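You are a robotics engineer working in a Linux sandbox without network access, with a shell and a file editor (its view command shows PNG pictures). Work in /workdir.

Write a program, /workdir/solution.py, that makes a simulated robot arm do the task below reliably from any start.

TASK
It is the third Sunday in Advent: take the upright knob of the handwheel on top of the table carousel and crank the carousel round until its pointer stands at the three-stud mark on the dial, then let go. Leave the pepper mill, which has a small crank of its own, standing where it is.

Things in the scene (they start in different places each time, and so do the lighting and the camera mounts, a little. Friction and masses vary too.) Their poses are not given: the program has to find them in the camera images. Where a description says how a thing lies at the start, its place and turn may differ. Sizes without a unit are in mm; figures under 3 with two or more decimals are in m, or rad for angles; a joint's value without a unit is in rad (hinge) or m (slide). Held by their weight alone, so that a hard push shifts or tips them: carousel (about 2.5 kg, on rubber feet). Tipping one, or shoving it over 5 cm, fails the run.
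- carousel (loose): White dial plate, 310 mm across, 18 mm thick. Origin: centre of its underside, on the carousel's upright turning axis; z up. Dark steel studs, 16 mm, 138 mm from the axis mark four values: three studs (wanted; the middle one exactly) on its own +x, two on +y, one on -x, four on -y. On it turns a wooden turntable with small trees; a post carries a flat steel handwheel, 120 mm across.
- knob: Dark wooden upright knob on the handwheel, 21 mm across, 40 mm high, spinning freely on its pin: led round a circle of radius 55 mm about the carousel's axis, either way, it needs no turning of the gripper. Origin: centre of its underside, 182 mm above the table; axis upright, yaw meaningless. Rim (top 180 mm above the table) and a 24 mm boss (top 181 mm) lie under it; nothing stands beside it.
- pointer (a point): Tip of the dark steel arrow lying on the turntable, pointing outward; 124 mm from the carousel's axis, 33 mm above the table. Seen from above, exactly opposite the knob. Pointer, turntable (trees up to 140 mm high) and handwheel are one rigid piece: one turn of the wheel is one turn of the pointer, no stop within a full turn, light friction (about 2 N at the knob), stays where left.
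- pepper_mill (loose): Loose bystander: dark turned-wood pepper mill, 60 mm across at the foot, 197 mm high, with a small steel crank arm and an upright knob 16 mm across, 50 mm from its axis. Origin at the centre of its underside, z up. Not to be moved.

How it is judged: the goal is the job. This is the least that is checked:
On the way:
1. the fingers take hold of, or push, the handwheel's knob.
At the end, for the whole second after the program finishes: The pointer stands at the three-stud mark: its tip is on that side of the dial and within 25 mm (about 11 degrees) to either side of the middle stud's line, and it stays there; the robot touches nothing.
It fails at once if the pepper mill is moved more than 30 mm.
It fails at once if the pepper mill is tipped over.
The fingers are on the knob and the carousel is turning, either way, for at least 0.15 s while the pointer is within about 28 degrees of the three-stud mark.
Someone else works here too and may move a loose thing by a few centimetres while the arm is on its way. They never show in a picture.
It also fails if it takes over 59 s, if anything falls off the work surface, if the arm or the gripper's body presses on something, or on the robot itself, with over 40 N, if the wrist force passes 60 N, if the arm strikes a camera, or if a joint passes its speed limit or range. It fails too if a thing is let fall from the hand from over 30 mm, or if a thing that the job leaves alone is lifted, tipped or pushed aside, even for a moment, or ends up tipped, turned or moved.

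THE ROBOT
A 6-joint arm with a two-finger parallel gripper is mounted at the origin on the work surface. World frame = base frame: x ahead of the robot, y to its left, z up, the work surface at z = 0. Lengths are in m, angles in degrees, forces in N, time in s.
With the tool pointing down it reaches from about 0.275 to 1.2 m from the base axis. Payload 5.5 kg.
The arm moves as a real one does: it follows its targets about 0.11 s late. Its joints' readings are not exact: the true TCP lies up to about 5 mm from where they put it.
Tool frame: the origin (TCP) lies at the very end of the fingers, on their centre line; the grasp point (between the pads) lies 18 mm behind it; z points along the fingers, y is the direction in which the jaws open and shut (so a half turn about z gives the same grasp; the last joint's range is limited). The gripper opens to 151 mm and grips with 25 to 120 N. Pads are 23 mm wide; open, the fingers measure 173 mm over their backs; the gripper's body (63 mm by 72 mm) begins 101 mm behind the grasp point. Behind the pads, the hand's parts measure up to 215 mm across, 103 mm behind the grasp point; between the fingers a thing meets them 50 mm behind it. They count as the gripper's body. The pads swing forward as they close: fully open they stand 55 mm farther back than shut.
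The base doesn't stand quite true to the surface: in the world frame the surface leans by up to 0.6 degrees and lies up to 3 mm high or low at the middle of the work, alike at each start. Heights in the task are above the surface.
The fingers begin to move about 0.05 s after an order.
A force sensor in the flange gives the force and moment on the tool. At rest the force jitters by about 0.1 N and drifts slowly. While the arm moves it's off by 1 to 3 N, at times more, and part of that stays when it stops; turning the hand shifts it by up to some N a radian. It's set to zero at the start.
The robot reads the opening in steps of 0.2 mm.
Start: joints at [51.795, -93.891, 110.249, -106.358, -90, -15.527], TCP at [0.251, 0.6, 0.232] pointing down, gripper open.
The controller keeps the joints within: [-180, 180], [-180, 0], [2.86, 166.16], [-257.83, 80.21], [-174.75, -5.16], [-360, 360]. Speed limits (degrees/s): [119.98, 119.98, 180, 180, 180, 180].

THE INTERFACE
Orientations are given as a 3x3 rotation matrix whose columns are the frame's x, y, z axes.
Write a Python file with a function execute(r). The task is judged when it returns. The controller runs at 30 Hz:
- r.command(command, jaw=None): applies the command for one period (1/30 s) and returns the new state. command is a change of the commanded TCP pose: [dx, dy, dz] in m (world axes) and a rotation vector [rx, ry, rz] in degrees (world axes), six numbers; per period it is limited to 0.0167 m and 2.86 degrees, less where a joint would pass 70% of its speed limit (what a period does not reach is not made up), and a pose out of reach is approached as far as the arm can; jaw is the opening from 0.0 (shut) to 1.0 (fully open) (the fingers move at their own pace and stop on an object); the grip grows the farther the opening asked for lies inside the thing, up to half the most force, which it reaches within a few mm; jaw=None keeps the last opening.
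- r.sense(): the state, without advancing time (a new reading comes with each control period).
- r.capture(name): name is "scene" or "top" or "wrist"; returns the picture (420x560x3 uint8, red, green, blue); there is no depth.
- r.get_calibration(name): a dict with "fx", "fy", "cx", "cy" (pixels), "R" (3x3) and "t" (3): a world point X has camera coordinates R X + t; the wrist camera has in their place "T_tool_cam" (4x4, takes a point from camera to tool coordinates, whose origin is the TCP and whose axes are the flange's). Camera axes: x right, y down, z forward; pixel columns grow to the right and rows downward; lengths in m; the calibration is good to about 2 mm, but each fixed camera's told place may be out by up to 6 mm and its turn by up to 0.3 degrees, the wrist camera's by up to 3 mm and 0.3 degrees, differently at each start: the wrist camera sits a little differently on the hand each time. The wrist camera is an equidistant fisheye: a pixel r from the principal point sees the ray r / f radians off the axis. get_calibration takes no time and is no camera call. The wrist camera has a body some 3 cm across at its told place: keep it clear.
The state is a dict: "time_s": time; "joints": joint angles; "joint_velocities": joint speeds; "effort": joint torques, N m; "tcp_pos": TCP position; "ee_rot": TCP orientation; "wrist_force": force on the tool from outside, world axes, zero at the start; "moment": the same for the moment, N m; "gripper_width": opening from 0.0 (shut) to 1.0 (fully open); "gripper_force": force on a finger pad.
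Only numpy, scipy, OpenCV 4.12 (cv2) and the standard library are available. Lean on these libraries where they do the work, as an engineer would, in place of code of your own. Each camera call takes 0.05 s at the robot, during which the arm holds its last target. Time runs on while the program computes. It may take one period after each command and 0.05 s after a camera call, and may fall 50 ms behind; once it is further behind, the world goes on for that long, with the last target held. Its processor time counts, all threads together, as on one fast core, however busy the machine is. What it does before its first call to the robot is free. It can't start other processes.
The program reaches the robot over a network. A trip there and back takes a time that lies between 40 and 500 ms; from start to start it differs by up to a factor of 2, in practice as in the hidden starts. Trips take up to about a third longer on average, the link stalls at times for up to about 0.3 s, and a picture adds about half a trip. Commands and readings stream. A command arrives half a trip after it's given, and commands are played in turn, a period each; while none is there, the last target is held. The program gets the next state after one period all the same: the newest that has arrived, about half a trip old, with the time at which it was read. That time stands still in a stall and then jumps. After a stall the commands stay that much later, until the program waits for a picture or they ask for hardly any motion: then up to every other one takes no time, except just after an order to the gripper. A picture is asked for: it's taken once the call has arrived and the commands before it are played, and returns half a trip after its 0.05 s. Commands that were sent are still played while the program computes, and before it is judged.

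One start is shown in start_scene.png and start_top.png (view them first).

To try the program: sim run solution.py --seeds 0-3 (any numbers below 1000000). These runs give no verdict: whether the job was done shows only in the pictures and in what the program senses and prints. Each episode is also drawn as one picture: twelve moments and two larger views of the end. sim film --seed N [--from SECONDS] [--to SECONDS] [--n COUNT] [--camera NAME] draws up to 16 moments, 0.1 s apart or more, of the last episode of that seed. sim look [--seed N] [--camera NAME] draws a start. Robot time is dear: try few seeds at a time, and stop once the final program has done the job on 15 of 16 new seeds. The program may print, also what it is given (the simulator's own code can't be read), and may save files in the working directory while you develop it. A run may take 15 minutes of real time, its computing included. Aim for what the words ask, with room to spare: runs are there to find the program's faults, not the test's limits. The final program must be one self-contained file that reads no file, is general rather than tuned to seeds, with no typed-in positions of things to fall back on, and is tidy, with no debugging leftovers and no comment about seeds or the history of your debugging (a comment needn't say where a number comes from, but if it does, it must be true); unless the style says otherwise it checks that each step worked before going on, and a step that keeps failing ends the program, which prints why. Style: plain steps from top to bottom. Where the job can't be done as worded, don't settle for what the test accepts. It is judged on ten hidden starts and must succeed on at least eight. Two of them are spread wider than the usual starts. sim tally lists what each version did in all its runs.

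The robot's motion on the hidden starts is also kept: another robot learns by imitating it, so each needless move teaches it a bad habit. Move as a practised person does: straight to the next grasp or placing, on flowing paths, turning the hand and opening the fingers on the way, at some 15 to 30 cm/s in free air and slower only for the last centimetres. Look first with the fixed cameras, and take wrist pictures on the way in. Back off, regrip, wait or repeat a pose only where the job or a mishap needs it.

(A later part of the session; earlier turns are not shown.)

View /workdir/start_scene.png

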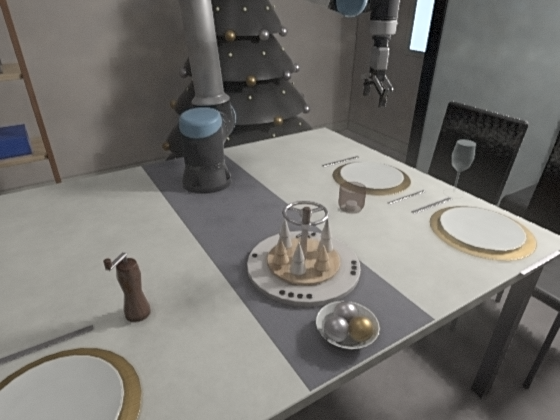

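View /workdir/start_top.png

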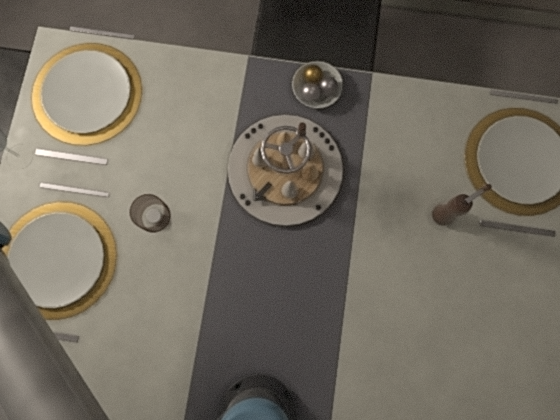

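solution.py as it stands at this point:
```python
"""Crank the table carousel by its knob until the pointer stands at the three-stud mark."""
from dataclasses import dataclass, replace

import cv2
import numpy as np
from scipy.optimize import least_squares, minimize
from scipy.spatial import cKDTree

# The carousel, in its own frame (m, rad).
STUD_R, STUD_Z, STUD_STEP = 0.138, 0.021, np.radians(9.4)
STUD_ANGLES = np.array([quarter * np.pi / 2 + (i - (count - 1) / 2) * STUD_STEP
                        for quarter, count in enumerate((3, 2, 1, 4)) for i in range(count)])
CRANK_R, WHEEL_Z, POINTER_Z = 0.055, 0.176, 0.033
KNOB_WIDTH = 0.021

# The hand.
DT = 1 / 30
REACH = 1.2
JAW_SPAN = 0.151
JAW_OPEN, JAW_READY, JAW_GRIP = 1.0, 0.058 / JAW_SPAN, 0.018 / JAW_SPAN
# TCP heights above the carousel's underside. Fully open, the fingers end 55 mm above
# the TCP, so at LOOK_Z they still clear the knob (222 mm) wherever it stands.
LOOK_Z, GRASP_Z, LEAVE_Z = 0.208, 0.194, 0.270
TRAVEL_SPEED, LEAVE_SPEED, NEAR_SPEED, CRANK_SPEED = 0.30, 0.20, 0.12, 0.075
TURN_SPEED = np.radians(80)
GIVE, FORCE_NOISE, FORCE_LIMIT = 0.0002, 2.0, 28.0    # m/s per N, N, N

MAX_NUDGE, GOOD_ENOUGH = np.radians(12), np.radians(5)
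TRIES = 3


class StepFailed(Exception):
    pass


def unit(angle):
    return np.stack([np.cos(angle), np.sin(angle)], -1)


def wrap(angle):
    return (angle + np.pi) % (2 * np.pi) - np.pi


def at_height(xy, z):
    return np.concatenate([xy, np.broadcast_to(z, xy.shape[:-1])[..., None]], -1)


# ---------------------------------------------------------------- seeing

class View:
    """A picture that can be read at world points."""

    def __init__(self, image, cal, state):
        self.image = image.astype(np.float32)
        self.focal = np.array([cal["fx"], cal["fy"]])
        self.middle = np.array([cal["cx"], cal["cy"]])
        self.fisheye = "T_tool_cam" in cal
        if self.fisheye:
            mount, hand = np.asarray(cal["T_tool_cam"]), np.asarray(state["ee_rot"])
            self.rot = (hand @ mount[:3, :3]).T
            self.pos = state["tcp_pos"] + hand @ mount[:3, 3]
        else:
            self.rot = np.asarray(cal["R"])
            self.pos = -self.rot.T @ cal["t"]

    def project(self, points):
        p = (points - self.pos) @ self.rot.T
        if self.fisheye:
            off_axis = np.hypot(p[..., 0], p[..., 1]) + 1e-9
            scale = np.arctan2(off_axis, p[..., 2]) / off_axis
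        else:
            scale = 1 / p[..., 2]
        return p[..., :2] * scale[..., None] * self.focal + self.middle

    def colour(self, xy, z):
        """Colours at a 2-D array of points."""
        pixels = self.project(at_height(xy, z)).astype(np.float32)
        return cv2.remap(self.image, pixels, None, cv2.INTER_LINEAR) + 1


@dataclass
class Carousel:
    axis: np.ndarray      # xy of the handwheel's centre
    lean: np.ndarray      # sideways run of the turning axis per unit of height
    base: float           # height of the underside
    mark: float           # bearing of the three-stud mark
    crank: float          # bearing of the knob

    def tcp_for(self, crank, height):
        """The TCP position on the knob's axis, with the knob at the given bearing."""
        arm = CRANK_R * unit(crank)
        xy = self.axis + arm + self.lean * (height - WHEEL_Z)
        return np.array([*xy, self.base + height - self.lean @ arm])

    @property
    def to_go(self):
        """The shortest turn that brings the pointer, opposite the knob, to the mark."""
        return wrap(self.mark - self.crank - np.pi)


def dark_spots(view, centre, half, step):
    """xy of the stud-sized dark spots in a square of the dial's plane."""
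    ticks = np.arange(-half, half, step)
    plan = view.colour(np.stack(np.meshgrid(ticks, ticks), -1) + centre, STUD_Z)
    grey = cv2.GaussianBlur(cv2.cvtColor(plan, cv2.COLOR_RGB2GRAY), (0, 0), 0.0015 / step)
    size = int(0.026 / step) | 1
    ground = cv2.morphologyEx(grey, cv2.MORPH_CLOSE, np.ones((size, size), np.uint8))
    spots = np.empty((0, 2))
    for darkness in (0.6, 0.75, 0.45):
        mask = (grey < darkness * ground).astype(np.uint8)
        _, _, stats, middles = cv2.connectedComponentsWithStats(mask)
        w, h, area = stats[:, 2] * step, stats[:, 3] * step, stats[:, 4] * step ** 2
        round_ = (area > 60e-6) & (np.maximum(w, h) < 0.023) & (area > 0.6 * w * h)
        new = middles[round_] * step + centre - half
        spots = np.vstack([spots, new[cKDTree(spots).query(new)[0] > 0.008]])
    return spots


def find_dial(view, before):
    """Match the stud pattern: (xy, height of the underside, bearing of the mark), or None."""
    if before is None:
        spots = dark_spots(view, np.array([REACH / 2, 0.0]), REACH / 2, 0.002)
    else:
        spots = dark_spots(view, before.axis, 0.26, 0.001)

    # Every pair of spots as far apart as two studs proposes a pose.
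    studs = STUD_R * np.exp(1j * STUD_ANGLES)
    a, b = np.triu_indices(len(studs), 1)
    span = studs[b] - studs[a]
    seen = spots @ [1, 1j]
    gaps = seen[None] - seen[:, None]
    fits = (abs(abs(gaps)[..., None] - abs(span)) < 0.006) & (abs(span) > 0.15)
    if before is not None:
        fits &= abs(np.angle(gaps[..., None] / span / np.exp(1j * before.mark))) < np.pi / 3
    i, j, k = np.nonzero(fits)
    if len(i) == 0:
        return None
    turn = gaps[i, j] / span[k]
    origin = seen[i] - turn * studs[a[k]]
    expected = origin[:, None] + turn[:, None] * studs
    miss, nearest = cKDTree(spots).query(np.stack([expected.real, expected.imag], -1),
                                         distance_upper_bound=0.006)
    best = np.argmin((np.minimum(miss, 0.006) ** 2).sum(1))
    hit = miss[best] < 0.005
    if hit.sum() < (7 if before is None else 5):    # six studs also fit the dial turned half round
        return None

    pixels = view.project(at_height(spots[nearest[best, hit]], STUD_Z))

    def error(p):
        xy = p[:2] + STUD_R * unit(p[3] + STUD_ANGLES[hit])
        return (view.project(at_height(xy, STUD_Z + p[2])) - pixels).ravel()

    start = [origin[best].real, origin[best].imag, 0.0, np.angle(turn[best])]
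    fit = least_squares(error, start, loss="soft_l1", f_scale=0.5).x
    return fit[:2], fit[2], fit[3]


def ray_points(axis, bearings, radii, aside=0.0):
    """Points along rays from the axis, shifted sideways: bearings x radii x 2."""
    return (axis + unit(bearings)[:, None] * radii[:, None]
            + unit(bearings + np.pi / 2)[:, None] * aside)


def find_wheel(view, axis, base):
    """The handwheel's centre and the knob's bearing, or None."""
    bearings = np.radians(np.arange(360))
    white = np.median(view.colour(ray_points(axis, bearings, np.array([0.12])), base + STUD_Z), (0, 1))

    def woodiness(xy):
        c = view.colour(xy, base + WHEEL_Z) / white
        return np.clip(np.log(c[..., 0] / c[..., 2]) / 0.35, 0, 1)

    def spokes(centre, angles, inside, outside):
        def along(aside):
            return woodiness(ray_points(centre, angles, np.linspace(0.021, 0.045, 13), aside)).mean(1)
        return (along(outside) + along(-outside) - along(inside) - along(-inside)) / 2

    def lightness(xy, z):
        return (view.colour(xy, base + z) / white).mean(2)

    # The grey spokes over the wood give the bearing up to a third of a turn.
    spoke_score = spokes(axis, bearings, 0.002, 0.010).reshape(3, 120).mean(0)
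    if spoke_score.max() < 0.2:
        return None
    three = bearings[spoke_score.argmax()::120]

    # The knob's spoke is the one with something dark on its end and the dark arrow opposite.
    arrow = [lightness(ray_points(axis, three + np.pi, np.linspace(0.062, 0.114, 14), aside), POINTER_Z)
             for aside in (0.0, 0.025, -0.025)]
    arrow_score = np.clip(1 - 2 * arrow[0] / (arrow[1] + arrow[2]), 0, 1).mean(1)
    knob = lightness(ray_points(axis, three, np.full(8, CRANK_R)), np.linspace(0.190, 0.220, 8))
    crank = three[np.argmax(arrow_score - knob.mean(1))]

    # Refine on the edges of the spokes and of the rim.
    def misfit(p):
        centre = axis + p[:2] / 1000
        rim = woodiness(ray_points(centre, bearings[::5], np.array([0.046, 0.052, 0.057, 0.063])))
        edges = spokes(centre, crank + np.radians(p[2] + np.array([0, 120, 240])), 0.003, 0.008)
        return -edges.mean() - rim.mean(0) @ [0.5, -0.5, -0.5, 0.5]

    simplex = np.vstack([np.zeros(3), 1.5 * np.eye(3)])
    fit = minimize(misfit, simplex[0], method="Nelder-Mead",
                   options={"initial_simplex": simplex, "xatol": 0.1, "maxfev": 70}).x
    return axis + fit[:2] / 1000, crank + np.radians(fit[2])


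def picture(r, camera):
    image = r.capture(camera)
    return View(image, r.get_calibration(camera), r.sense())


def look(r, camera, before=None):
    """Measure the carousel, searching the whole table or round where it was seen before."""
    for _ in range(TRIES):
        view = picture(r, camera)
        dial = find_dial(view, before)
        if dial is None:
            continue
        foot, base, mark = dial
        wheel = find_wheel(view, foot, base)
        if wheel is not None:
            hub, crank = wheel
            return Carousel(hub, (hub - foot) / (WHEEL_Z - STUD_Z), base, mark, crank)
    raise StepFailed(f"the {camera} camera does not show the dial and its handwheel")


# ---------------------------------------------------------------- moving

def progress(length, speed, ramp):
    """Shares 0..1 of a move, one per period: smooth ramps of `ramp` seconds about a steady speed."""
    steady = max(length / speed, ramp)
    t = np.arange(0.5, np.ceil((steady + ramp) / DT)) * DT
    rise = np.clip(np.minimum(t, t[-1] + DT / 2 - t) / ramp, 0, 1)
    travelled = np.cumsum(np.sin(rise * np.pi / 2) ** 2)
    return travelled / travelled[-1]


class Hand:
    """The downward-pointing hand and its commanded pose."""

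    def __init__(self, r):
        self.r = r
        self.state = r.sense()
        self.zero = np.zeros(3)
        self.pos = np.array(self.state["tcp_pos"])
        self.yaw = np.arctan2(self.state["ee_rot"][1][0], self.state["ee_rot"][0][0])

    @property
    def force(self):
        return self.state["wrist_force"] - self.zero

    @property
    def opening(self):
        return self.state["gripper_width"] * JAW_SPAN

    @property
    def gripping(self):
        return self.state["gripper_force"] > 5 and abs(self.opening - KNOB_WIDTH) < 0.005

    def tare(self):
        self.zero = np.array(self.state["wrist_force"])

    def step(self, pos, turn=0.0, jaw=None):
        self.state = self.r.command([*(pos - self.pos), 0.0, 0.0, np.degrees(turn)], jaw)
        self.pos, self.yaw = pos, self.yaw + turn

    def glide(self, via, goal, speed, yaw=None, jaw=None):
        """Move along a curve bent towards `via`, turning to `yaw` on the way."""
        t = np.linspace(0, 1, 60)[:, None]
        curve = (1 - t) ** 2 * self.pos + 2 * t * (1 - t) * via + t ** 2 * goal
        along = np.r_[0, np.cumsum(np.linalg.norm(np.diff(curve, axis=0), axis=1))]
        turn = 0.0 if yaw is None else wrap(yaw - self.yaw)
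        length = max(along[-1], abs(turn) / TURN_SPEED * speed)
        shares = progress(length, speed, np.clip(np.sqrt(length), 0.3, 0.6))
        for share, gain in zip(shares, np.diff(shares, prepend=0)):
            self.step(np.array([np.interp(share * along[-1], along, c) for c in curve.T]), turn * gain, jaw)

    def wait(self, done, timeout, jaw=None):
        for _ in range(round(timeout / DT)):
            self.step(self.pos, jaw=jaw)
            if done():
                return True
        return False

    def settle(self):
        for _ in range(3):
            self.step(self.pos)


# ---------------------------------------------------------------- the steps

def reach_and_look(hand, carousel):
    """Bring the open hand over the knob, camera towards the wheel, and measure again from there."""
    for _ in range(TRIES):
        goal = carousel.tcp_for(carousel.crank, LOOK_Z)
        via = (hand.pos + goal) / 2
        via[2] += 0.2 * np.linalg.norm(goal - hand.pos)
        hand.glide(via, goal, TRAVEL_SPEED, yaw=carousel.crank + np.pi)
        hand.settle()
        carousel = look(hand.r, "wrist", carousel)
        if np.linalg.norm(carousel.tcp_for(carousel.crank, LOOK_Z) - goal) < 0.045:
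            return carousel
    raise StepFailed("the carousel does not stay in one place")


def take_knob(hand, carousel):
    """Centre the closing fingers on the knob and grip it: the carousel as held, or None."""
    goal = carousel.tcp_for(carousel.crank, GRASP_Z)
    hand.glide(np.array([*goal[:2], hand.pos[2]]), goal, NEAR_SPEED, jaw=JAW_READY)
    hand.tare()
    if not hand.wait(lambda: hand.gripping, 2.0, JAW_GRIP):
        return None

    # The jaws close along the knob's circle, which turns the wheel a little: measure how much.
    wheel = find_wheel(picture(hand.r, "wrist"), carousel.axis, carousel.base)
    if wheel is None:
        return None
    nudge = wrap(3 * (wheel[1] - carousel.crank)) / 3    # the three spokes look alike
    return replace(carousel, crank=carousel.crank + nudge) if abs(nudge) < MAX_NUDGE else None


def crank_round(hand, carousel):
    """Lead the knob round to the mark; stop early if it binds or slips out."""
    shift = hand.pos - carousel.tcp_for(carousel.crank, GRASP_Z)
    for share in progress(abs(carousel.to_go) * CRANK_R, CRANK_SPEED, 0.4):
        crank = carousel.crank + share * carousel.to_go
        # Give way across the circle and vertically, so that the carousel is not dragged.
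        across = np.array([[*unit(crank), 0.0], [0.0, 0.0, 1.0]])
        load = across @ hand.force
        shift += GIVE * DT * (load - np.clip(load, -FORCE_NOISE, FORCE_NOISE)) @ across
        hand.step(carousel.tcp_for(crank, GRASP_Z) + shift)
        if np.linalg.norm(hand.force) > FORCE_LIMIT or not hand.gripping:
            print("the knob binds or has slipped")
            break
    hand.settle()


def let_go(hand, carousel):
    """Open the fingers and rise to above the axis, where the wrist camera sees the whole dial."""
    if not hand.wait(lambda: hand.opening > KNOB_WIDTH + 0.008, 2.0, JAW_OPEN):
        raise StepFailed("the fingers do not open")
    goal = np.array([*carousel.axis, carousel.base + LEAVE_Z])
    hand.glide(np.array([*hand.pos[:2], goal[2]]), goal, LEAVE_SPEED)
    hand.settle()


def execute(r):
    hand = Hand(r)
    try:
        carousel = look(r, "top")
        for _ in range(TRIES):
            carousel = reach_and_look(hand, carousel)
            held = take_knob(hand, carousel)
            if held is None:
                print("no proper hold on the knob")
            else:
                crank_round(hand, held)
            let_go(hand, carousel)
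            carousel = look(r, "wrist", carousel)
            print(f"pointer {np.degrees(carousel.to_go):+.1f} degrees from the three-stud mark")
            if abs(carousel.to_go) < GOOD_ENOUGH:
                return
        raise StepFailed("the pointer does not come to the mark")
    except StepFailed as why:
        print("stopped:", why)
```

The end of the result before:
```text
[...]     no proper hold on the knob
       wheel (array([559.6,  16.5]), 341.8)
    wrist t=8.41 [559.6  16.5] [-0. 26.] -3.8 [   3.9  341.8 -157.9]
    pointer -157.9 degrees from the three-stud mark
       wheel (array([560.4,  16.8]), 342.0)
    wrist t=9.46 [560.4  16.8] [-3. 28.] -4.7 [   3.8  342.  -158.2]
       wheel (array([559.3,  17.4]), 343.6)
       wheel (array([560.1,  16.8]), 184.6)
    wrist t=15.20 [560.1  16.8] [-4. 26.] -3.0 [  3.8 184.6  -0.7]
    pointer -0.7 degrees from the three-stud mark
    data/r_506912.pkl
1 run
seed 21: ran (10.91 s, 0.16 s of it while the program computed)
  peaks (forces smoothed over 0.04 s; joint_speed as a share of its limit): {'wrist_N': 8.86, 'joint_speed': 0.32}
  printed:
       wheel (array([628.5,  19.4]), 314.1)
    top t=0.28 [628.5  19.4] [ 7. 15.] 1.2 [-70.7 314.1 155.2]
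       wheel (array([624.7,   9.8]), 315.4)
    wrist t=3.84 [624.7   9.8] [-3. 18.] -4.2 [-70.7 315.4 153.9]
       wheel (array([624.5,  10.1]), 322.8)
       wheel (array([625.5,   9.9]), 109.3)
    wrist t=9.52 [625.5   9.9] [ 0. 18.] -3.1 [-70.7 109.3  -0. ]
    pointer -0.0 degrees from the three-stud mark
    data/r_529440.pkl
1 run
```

```bash
cd /workdir; mv data/r_* old; python3 - <<'E'
import pickle,numpy as np,glob,time
P,L=pickle.load(open("old/r_496991.pkl","rb"))
for p,j,s in L:
    if 2.7<s['time_s']<3.9: print(round(s['time_s'],2),(s['tcp_pos']*1000).round(),(p*1000).round())
src=open('solution.py').read()
src=src.replace("    pixels = view.project(at_height(spots","    print(' studs',hit.sum(),'of',len(spots),end='')\n    pixels = view.project(at_height(spots").replace("    # Refine on the","    q=np.sort(arrow_score - knob.mean(1)); print(' spoke %.2f margin %.2f'%(spoke_score.max(),q[2]-q[1]),end=' |')\n    # Refine on the")
open('tmpv.py','w').write(src)
from tmpv import *
for f in sorted(glob.glob('old/r_*')):
    P,L=pickle.load(open(f,'rb')); c=None
    for n,im,cal,s in P:
        v=View(im,cal,s)
        if s['gripper_force']>5: find_wheel(v,c.axis,c.base); continue
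        d=find_dial(v,c); w=find_wheel(v,d[0],d[1]); c=Carousel(w[0],0,d[1],d[2],w[1])
    print()
E
```

```text
2.71 [551. 256. 247.] [635. 160. 201.]
2.75 [555. 252. 246.] [637. 158. 200.]
2.78 [560. 246. 244.] [639. 156. 199.]
2.85 [571. 234. 239.] [640. 154. 198.]
2.88 [577. 227. 236.] [641. 153. 197.]
2.92 [583. 220. 232.] [641. 153. 197.]
2.95 [589. 213. 229.] [642. 152. 197.]
2.98 [595. 206. 226.] [642. 152. 197.]
3.02 [601. 199. 223.] [642. 152. 196.]
3.05 [606. 193. 219.] [642. 152. 196.]
3.08 [611. 188. 217.] [642. 152. 196.]
3.11 [616. 182. 214.] [642. 152. 196.]
3.7 [642. 152. 196.] [642. 152. 196.]
3.73 [642. 152. 196.] [642. 152. 196.]
3.77 [642. 152. 196.] [643. 153. 196.]
3.81 [642. 152. 196.] [644. 153. 196.]
3.85 [642. 152. 196.] [646. 154. 196.]
3.88 [642. 152. 196.] [648. 155. 196.]
3.89 [642. 152. 196.] [651. 156. 196.]
 studs 9 of 21 spoke 0.58 margin 0.69 | studs 9 of 16 spoke 0.57 margin 0.43 | spoke 0.64 margin 0.34 | studs 10 of 16 spoke 0.59 margin 0.97 |
 studs 10 of 27 spoke 0.76 margin 0.72 | studs 8 of 21 spoke 0.59 margin 0.57 | spoke 0.80 margin 0.53 | studs 10 of 25 spoke 0.63 margin 0.43 |
 studs 10 of 25 spoke 0.52 margin 0.64 | studs 10 of 14 spoke 0.50 margin 0.51 | spoke 0.62 margin 0.48 | studs 10 of 13 spoke 0.51 margin 0.52 |
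 studs 10 of 19 spoke 0.47 margin 0.85 | studs 8 of 14 spoke 0.53 margin 0.71 | spoke 0.65 margin 0.79 | studs 10 of 17 spoke 0.54 margin 0.37 |
 studs 10 of 20 spoke 0.53 margin 0.63 | studs 10 of 17 spoke 0.69 margin 0.60 | spoke 0.78 margin 0.70 | studs 10 of 15 spoke 0.56 margin 0.58 |
 studs 10 of 30 spoke 0.57 margin 0.77 | studs 10 of 19 spoke 0.49 margin 0.55 | studs 9 of 19 spoke 0.60 margin 0.80 | studs 9 of 14 spoke 0.50 margin 0.48 | spoke 0.74 margin 0.81 | studs 10 of 18 spoke 0.41 margin 0.76 |
 studs 10 of 28 spoke 0.41 margin 0.67 | studs 10 of 17 spoke 0.61 margin 0.58 | spoke 0.80 margin 0.66 | studs 10 of 17 spoke 0.60 margin 0.55 |
 studs 10 of 26 spoke 0.46 margin 0.92 | studs 10 of 15 spoke 0.63 margin 0.37 | spoke 0.80 margin 0.78 | studs 9 of 17 spoke 0.57 margin 0.57 |
 studs 10 of 22 spoke 0.47 margin 0.68 | studs 8 of 17 spoke 0.74 margin 0.51 | spoke 0.77 margin 0.61 | studs 10 of 22 spoke 0.63 margin 0.51 |
 studs 10 of 19 spoke 0.58 margin 0.81 | studs 10 of 15 spoke 0.61 margin 0.75 | spoke 0.69 margin 0.68 | studs 10 of 16 spoke 0.69 margin 0.64 |
 studs 10 of 21 spoke 0.50 margin 0.93 | studs 9 of 18 spoke 0.65 margin 0.67 | studs 10 of 22 spoke 0.58 margin 0.54 |
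 studs 10 of 24 spoke 0.46 margin 0.37 | studs 10 of 15 spoke 0.58 margin 0.68 | studs 10 of 16 spoke 0.63 margin 0.65 |
 studs 10 of 21 spoke 0.49 margin 0.99 | studs 10 of 13 spoke 0.58 margin 0.59 | spoke 0.65 margin 0.46 | studs 10 of 14 spoke 0.53 margin 0.61 |
 studs 10 of 28 spoke 0.42 margin 1.04 | studs 10 of 21 spoke 0.56 margin 0.58 | spoke 0.70 margin 0.47 | studs 10 of 23 spoke 0.48 margin 0.64 |
 studs 10 of 29 spoke 0.59 margin 0.64 | studs 10 of 21 spoke 0.67 margin 0.49 | spoke 0.77 margin 0.55 | studs 9 of 16 spoke 0.60 margin 0.59 |
 studs 10 of 19 spoke 0.49 margin 0.60 | studs 10 of 14 spoke 0.82 margin 0.64 | spoke 0.79 margin 0.47 | studs 10 of 13 spoke 0.74 margin 0.54 | studs 8 of 12 spoke 0.78 margin 0.51 | spoke 0.82 margin 0.46 | studs 10 of 15 spoke 0.67 margin 0.68 |
```

```bash
cd /workdir; python3 - <<'E'
s=open('solution.py').read()
def rep(a,b):
    global s
    assert a in s,a
    s=s.replace(a,b)
rep('''so at LOOK_Z they still clear the knob (222 mm) wherever it stands.
LOOK_Z, GRASP_Z, LEAVE_Z = 0.208, 0.194, 0.270''','''so at GRASP_Z they still clear the knob (222 mm) wherever it stands.
GRASP_Z, LEAVE_Z = 0.194, 0.270''')
rep('''    def tcp_for(self, crank, height):
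        """The TCP position on the knob's axis, with the knob at the given bearing."""''','''    def tcp_for(self, crank):
        """The TCP position that holds the knob at the given bearing."""''')
rep("(height - WHEEL_Z)","(GRASP_Z - WHEEL_Z)");rep("self.base + height","self.base + GRASP_Z")
rep(", LOOK_Z)",")");rep("crank, GRASP_Z)","crank)")
rep("hand.glide(np.array([*goal[:2], hand.pos[2]]), goal, NEAR","hand.glide((hand.pos + goal) / 2, goal, NEAR")
rep("hand.gripping, 2.0,","hand.gripping, 1.5,")
rep("GOOD_ENOUGH = np.radians(12), np.radians(5)","GOOD_ENOUGH = np.radians(12), np.radians(5)")
open('solution.py','w').write(s)
E
sed -n '1,32p;175,400p' solution.py; sim run solution.py --seeds 100-107 | grep -v drawn
```

```text
"""Crank the table carousel by its knob until the pointer stands at the three-stud mark."""
from dataclasses import dataclass, replace

import cv2
import numpy as np
from scipy.optimize import least_squares, minimize
from scipy.spatial import cKDTree

# The carousel, in its own frame (m, rad).
STUD_R, STUD_Z, STUD_STEP = 0.138, 0.021, np.radians(9.4)
STUD_ANGLES = np.array([quarter * np.pi / 2 + (i - (count - 1) / 2) * STUD_STEP
                        for quarter, count in enumerate((3, 2, 1, 4)) for i in range(count)])
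CRANK_R, WHEEL_Z, POINTER_Z = 0.055, 0.176, 0.033
KNOB_WIDTH = 0.021

# The hand.
DT = 1 / 30
REACH = 1.2
JAW_SPAN = 0.151
JAW_OPEN, JAW_READY, JAW_GRIP = 1.0, 0.058 / JAW_SPAN, 0.018 / JAW_SPAN
# TCP heights above the carousel's underside. Fully open, the fingers end 55 mm above
# the TCP, so at GRASP_Z they still clear the knob (222 mm) wherever it stands.
GRASP_Z, LEAVE_Z = 0.194, 0.270
TRAVEL_SPEED, LEAVE_SPEED, NEAR_SPEED, CRANK_SPEED = 0.30, 0.20, 0.12, 0.075
TURN_SPEED = np.radians(80)
GIVE, FORCE_NOISE, FORCE_LIMIT = 0.0002, 2.0, 28.0    # m/s per N, N, N

MAX_NUDGE, GOOD_ENOUGH = np.radians(12), np.radians(5)
TRIES = 3


class StepFailed(Exception):
        def along(aside):
            return woodiness(ray_points(centre, angles, np.linspace(0.021, 0.045, 13), aside)).mean(1)
        return (along(outside) + along(-outside) - along(inside) - along(-inside)) / 2

    def lightness(xy, z):
        return (view.colour(xy, base + z) / white).mean(2)

    # The grey spokes over the wood give the bearing up to a third of a turn.
    spoke_score = spokes(axis, bearings, 0.002, 0.010).reshape(3, 120).mean(0)
    if spoke_score.max() < 0.2:
        return None
    three = bearings[spoke_score.argmax()::120]

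    # The knob's spoke is the one with something dark on its end and the dark arrow opposite.
    arrow = [lightness(ray_points(axis, three + np.pi, np.linspace(0.062, 0.114, 14), aside), POINTER_Z)
             for aside in (0.0, 0.025, -0.025)]
    arrow_score = np.clip(1 - 2 * arrow[0] / (arrow[1] + arrow[2]), 0, 1).mean(1)
    knob = lightness(ray_points(axis, three, np.full(8, CRANK_R)), np.linspace(0.190, 0.220, 8))
    crank = three[np.argmax(arrow_score - knob.mean(1))]

    # Refine on the edges of the spokes and of the rim.
    def misfit(p):
        centre = axis + p[:2] / 1000
        rim = woodiness(ray_points(centre, bearings[::5], np.array([0.046, 0.052, 0.057, 0.063])))
        edges = spokes(centre, crank + np.radians(p[2] + np.array([0, 120, 240])), 0.003, 0.008)
        return -edges.mean() - rim.mean(0) @ [0.5, -0.5, -0.5, 0.5]

    simplex = np.vstack([np.zeros(3), 1.5 * np.eye(3)])
    fit = minimize(misfit, simplex[0], method="Nelder-Mead",
                   options={"initial_simplex": simplex, "xatol": 0.1, "maxfev": 70}).x
    return axis + fit[:2] / 1000, crank + np.radians(fit[2])


def picture(r, camera):
    image = r.capture(camera)
    return View(image, r.get_calibration(camera), r.sense())


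def look(r, camera, before=None):
    """Measure the carousel, searching the whole table or round where it was seen before."""
    for _ in range(TRIES):
        view = picture(r, camera)
        dial = find_dial(view, before)
        if dial is None:
            continue
        foot, base, mark = dial
        wheel = find_wheel(view, foot, base)
        if wheel is not None:
            hub, crank = wheel
            return Carousel(hub, (hub - foot) / (WHEEL_Z - STUD_Z), base, mark, crank)
    raise StepFailed(f"the {camera} camera does not show the dial and its handwheel")


# ---------------------------------------------------------------- moving

def progress(length, speed, ramp):
    """Shares 0..1 of a move, one per period: smooth ramps of `ramp` seconds about a steady speed."""
    steady = max(length / speed, ramp)
    t = np.arange(0.5, np.ceil((steady + ramp) / DT)) * DT
    rise = np.clip(np.minimum(t, t[-1] + DT / 2 - t) / ramp, 0, 1)
    travelled = np.cumsum(np.sin(rise * np.pi / 2) ** 2)
    return travelled / travelled[-1]


class Hand:
    """The downward-pointing hand and its commanded pose."""

    def __init__(self, r):
        self.r = r
        self.state = r.sense()
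        self.zero = np.zeros(3)
        self.pos = np.array(self.state["tcp_pos"])
        self.yaw = np.arctan2(self.state["ee_rot"][1][0], self.state["ee_rot"][0][0])

    @property
    def force(self):
        return self.state["wrist_force"] - self.zero

    @property
    def opening(self):
        return self.state["gripper_width"] * JAW_SPAN

    @property
    def gripping(self):
        return self.state["gripper_force"] > 5 and abs(self.opening - KNOB_WIDTH) < 0.005

    def tare(self):
        self.zero = np.array(self.state["wrist_force"])

    def step(self, pos, turn=0.0, jaw=None):
        self.state = self.r.command([*(pos - self.pos), 0.0, 0.0, np.degrees(turn)], jaw)
        self.pos, self.yaw = pos, self.yaw + turn

    def glide(self, via, goal, speed, yaw=None, jaw=None):
        """Move along a curve bent towards `via`, turning to `yaw` on the way."""
        t = np.linspace(0, 1, 60)[:, None]
        curve = (1 - t) ** 2 * self.pos + 2 * t * (1 - t) * via + t ** 2 * goal
        along = np.r_[0, np.cumsum(np.linalg.norm(np.diff(curve, axis=0), axis=1))]
        turn = 0.0 if yaw is None else wrap(yaw - self.yaw)
        length = max(along[-1], abs(turn) / TURN_SPEED * speed)
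        shares = progress(length, speed, np.clip(np.sqrt(length), 0.3, 0.6))
        for share, gain in zip(shares, np.diff(shares, prepend=0)):
            self.step(np.array([np.interp(share * along[-1], along, c) for c in curve.T]), turn * gain, jaw)

    def wait(self, done, timeout, jaw=None):
        for _ in range(round(timeout / DT)):
            self.step(self.pos, jaw=jaw)
            if done():
                return True
        return False

    def settle(self):
        for _ in range(3):
            self.step(self.pos)


# ---------------------------------------------------------------- the steps

def reach_and_look(hand, carousel):
    """Bring the open hand over the knob, camera towards the wheel, and measure again from there."""
    for _ in range(TRIES):
        goal = carousel.tcp_for(carousel.crank)
        via = (hand.pos + goal) / 2
        via[2] += 0.2 * np.linalg.norm(goal - hand.pos)
        hand.glide(via, goal, TRAVEL_SPEED, yaw=carousel.crank + np.pi)
        hand.settle()
        carousel = look(hand.r, "wrist", carousel)
        if np.linalg.norm(carousel.tcp_for(carousel.crank) - goal) < 0.045:
            return carousel
    raise StepFailed("the carousel does not stay in one place")


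def take_knob(hand, carousel):
    """Centre the closing fingers on the knob and grip it: the carousel as held, or None."""
    goal = carousel.tcp_for(carousel.crank)
    hand.glide((hand.pos + goal) / 2, goal, NEAR_SPEED, jaw=JAW_READY)
    hand.tare()
    if not hand.wait(lambda: hand.gripping, 1.5, JAW_GRIP):
        return None

    # The jaws close along the knob's circle, which turns the wheel a little: measure how much.
    wheel = find_wheel(picture(hand.r, "wrist"), carousel.axis, carousel.base)
    if wheel is None:
        return None
    nudge = wrap(3 * (wheel[1] - carousel.crank)) / 3    # the three spokes look alike
    return replace(carousel, crank=carousel.crank + nudge) if abs(nudge) < MAX_NUDGE else None


def crank_round(hand, carousel):
    """Lead the knob round to the mark; stop early if it binds or slips out."""
    shift = hand.pos - carousel.tcp_for(carousel.crank)
    for share in progress(abs(carousel.to_go) * CRANK_R, CRANK_SPEED, 0.4):
        crank = carousel.crank + share * carousel.to_go
        # Give way across the circle and vertically, so that the carousel is not dragged.
        across = np.array([[*unit(crank), 0.0], [0.0, 0.0, 1.0]])
        load = across @ hand.force
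        shift += GIVE * DT * (load - np.clip(load, -FORCE_NOISE, FORCE_NOISE)) @ across
        hand.step(carousel.tcp_for(crank) + shift)
        if np.linalg.norm(hand.force) > FORCE_LIMIT or not hand.gripping:
            print("the knob binds or has slipped")
            break
    hand.settle()


def let_go(hand, carousel):
    """Open the fingers and rise to above the axis, where the wrist camera sees the whole dial."""
    if not hand.wait(lambda: hand.opening > KNOB_WIDTH + 0.008, 2.0, JAW_OPEN):
        raise StepFailed("the fingers do not open")
    goal = np.array([*carousel.axis, carousel.base + LEAVE_Z])
    hand.glide(np.array([*hand.pos[:2], goal[2]]), goal, LEAVE_SPEED)
    hand.settle()


def execute(r):
    hand = Hand(r)
    try:
        carousel = look(r, "top")
        for _ in range(TRIES):
            carousel = reach_and_look(hand, carousel)
            held = take_knob(hand, carousel)
            if held is None:
                print("no proper hold on the knob")
            else:
                crank_round(hand, held)
            let_go(hand, carousel)
            carousel = look(r, "wrist", carousel)
            print(f"pointer {np.degrees(carousel.to_go):+.1f} degrees from the three-stud mark")
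            if abs(carousel.to_go) < GOOD_ENOUGH:
                return
        raise StepFailed("the pointer does not come to the mark")
    except StepFailed as why:
        print("stopped:", why)
seed 100: ran (10.06 s, 0.15 s of it while the program computed)
  peaks (forces smoothed over 0.04 s; joint_speed as a share of its limit): {'wrist_N': 7.06, 'joint_speed': 0.5}
  printed:
    pointer +0.8 degrees from the three-stud mark
seed 101: ran (11.01 s, 0.24 s of it while the program computed)
  peaks (forces smoothed over 0.04 s; joint_speed as a share of its limit): {'wrist_N': 10.01, 'joint_speed': 0.36}
  printed:
    pointer -0.9 degrees from the three-stud mark
seed 102: ran (10.26 s, 0.21 s of it while the program computed)
  peaks (forces smoothed over 0.04 s; joint_speed as a share of its limit): {'wrist_N': 8.75, 'joint_speed': 0.44}; upsets: ['carousel was moved 26 mm at 2.9 s']
  printed:
    pointer +0.3 degrees from the three-stud mark
seed 103: ran (10.64 s, 0.19 s of it while the program computed)
  peaks (forces smoothed over 0.04 s; joint_speed as a share of its limit): {'wrist_N': 11.06, 'joint_speed': 0.36}; upsets: ['carousel was moved 18 mm at 3.3 s']
  printed:
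    pointer +0.7 degrees from the three-stud mark
seed 104: ran (10.32 s, 0.12 s of it while the program computed)
  peaks (forces smoothed over 0.04 s; joint_speed as a share of its limit): {'wrist_N': 6.88, 'joint_speed': 0.3}
  printed:
    pointer -0.9 degrees from the three-stud mark
seed 105: ran (10.01 s, 0.17 s of it while the program computed)
  peaks (forces smoothed over 0.04 s; joint_speed as a share of its limit): {'wrist_N': 8.9, 'joint_speed': 0.4}; upsets: ['carousel was moved 29 mm at 2.8 s']
  printed:
    pointer -1.0 degrees from the three-stud mark
seed 106: ran (9.95 s, 0.18 s of it while the program computed)
  peaks (forces smoothed over 0.04 s; joint_speed as a share of its limit): {'wrist_N': 8.27, 'joint_speed': 0.32}
  printed:
    pointer +0.4 degrees from the three-stud mark
seed 107: ran (10.68 s, 0.19 s of it while the program computed)
  peaks (forces smoothed over 0.04 s; joint_speed as a share of its limit): {'wrist_N': 9.17, 'joint_speed': 0.53}
  printed:
    pointer -0.9 degrees from the three-stud mark
8 run
```

```bash
cd /workdir; sim run solution.py --seeds 108-115 | grep -v drawn; python3 - <<'E'
import glob,cv2,numpy as np
F=[sorted(glob.glob(f'pics/film_*_{s}.png'))[-1] for s in range(100,116)]
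I=[cv2.imread(f)[675:1000,120:520] for f in F]
cv2.imwrite('a.png',np.vstack([np.hstack(I[i:i+4]) for i in range(0,16,4)]))
cv2.imwrite('b.png',cv2.imread(F[9]))
E
sim tally | tail -20
```

View /workdir/a.png

View /workdir/b.png

```text
seed 108: ran (10.81 s, 0.2 s of it while the program computed)
  peaks (forces smoothed over 0.04 s; joint_speed as a share of its limit): {'wrist_N': 10.69, 'joint_speed': 0.29}; upsets: ['carousel was moved 27 mm at 3.3 s']
  printed:
    pointer -0.1 degrees from the three-stud mark
seed 109: ran (11.68 s, 0.18 s of it while the program computed)
  peaks (forces smoothed over 0.04 s; joint_speed as a share of its limit): {'wrist_N': 8.04, 'joint_speed': 0.39}
  printed:
    pointer +0.3 degrees from the three-stud mark
seed 110: ran (11.12 s, 0.2 s of it while the program computed)
  peaks (forces smoothed over 0.04 s; joint_speed as a share of its limit): {'wrist_N': 6.63, 'joint_speed': 0.29}
  printed:
    pointer -0.4 degrees from the three-stud mark
seed 111: ran (10.67 s, 0.19 s of it while the program computed)
  peaks (forces smoothed over 0.04 s; joint_speed as a share of its limit): {'wrist_N': 8.24, 'joint_speed': 0.29}
  printed:
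    pointer +1.6 degrees from the three-stud mark
seed 112: ran (9.19 s, 0.16 s of it while the program computed)
  peaks (forces smoothed over 0.04 s; joint_speed as a share of its limit): {'wrist_N': 8.91, 'joint_speed': 0.34}
  printed:
    pointer -0.5 degrees from the three-stud mark
seed 113: ran (11.39 s, 0.17 s of it while the program computed)
  peaks (forces smoothed over 0.04 s; joint_speed as a share of its limit): {'wrist_N': 8.72, 'joint_speed': 0.44}
  printed:
    pointer -1.2 degrees from the three-stud mark
seed 114: ran (11.18 s, 0.18 s of it while the program computed)
  peaks (forces smoothed over 0.04 s; joint_speed as a share of its limit): {'wrist_N': 8.19, 'joint_speed': 0.52}
  printed:
    pointer -0.4 degrees from the three-stud mark
seed 115: ran (9.64 s, 0.17 s of it while the program computed)
  peaks (forces smoothed over 0.04 s; joint_speed as a share of its limit): {'wrist_N': 6.66, 'joint_speed': 0.33}
  printed:
    pointer -0.4 degrees from the three-stud mark
8 run
version 1, probe.py: 6 runs, on seeds 0-5; peak wrist force 0 N, highest fall 0 mm, largest shift of a thing to be left alone 0 mm
version 2, probe2.py: 4 runs, on seeds 6-9; peak wrist force 3 N, highest fall 0 mm, largest shift of a thing to be left alone 0 mm
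version 3, dev.py: 3 runs, on seeds 6-8; peak wrist force 40 N, highest fall 0 mm, largest shift of a thing to be left alone 0 mm
version 4, dev.py: 3 runs, on seeds 7,9-10; peak wrist force 20 N, highest fall 0 mm, largest shift of a thing to be left alone 0 mm
version 5, dev.py: 6 runs, on seeds 11-16; peak wrist force 12 N, highest fall 0 mm, largest shift of a thing to be left alone 0 mm
version 6, dev.py: 4 runs, on seeds 13,16-18; peak wrist force 13 N, highest fall 0 mm, largest shift of a thing to be left alone 0 mm
version 7, dev2.py: 3 runs, on seeds 19-21; peak wrist force 14 N, highest fall 0 mm, largest shift of a thing to be left alone 0 mm
version 8, solution.py as it stands: 16 runs, on seeds 100-115; peak wrist force 11 N, highest fall 0 mm, largest shift of a thing to be left alone 0 mm
```

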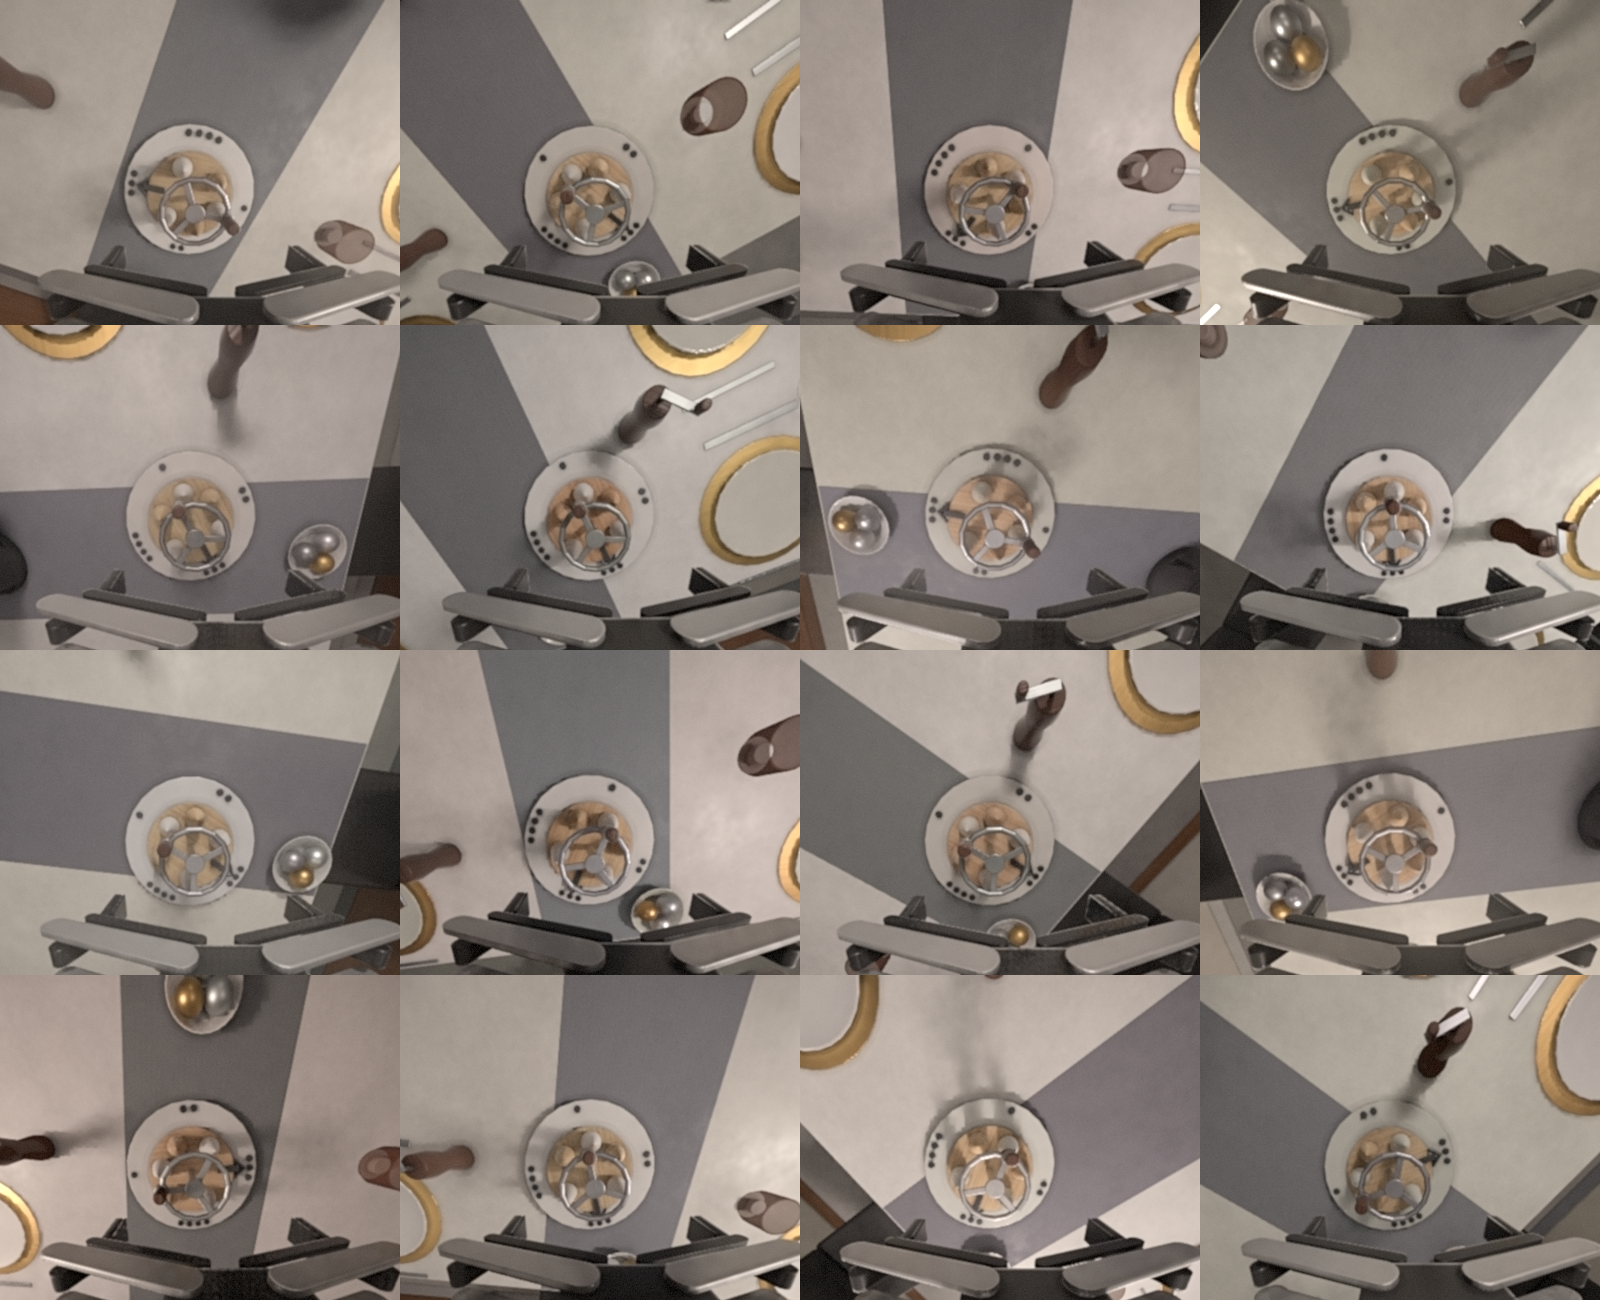

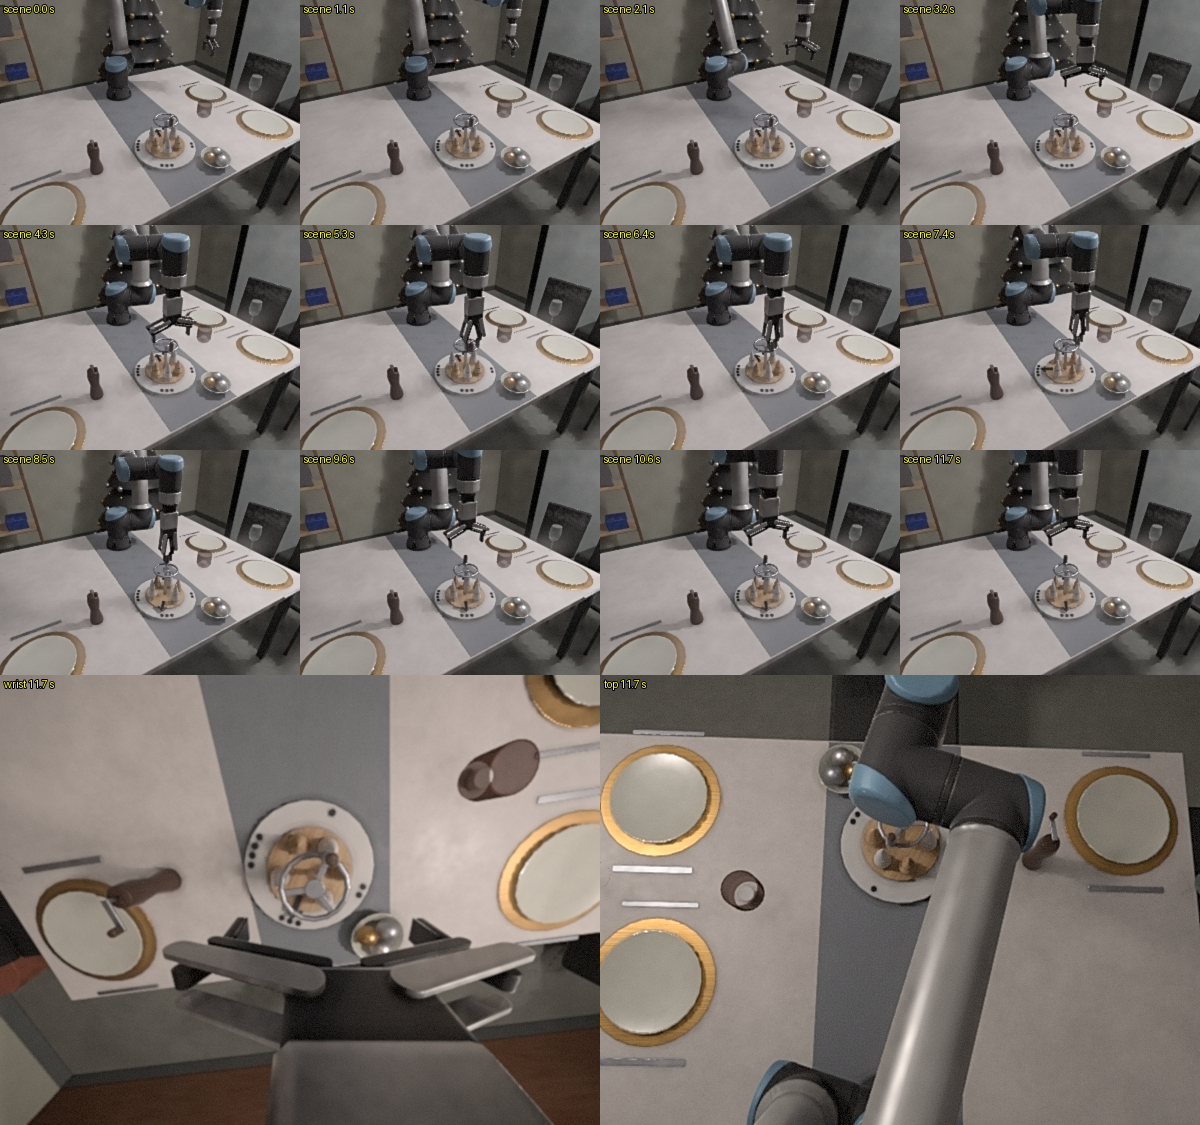

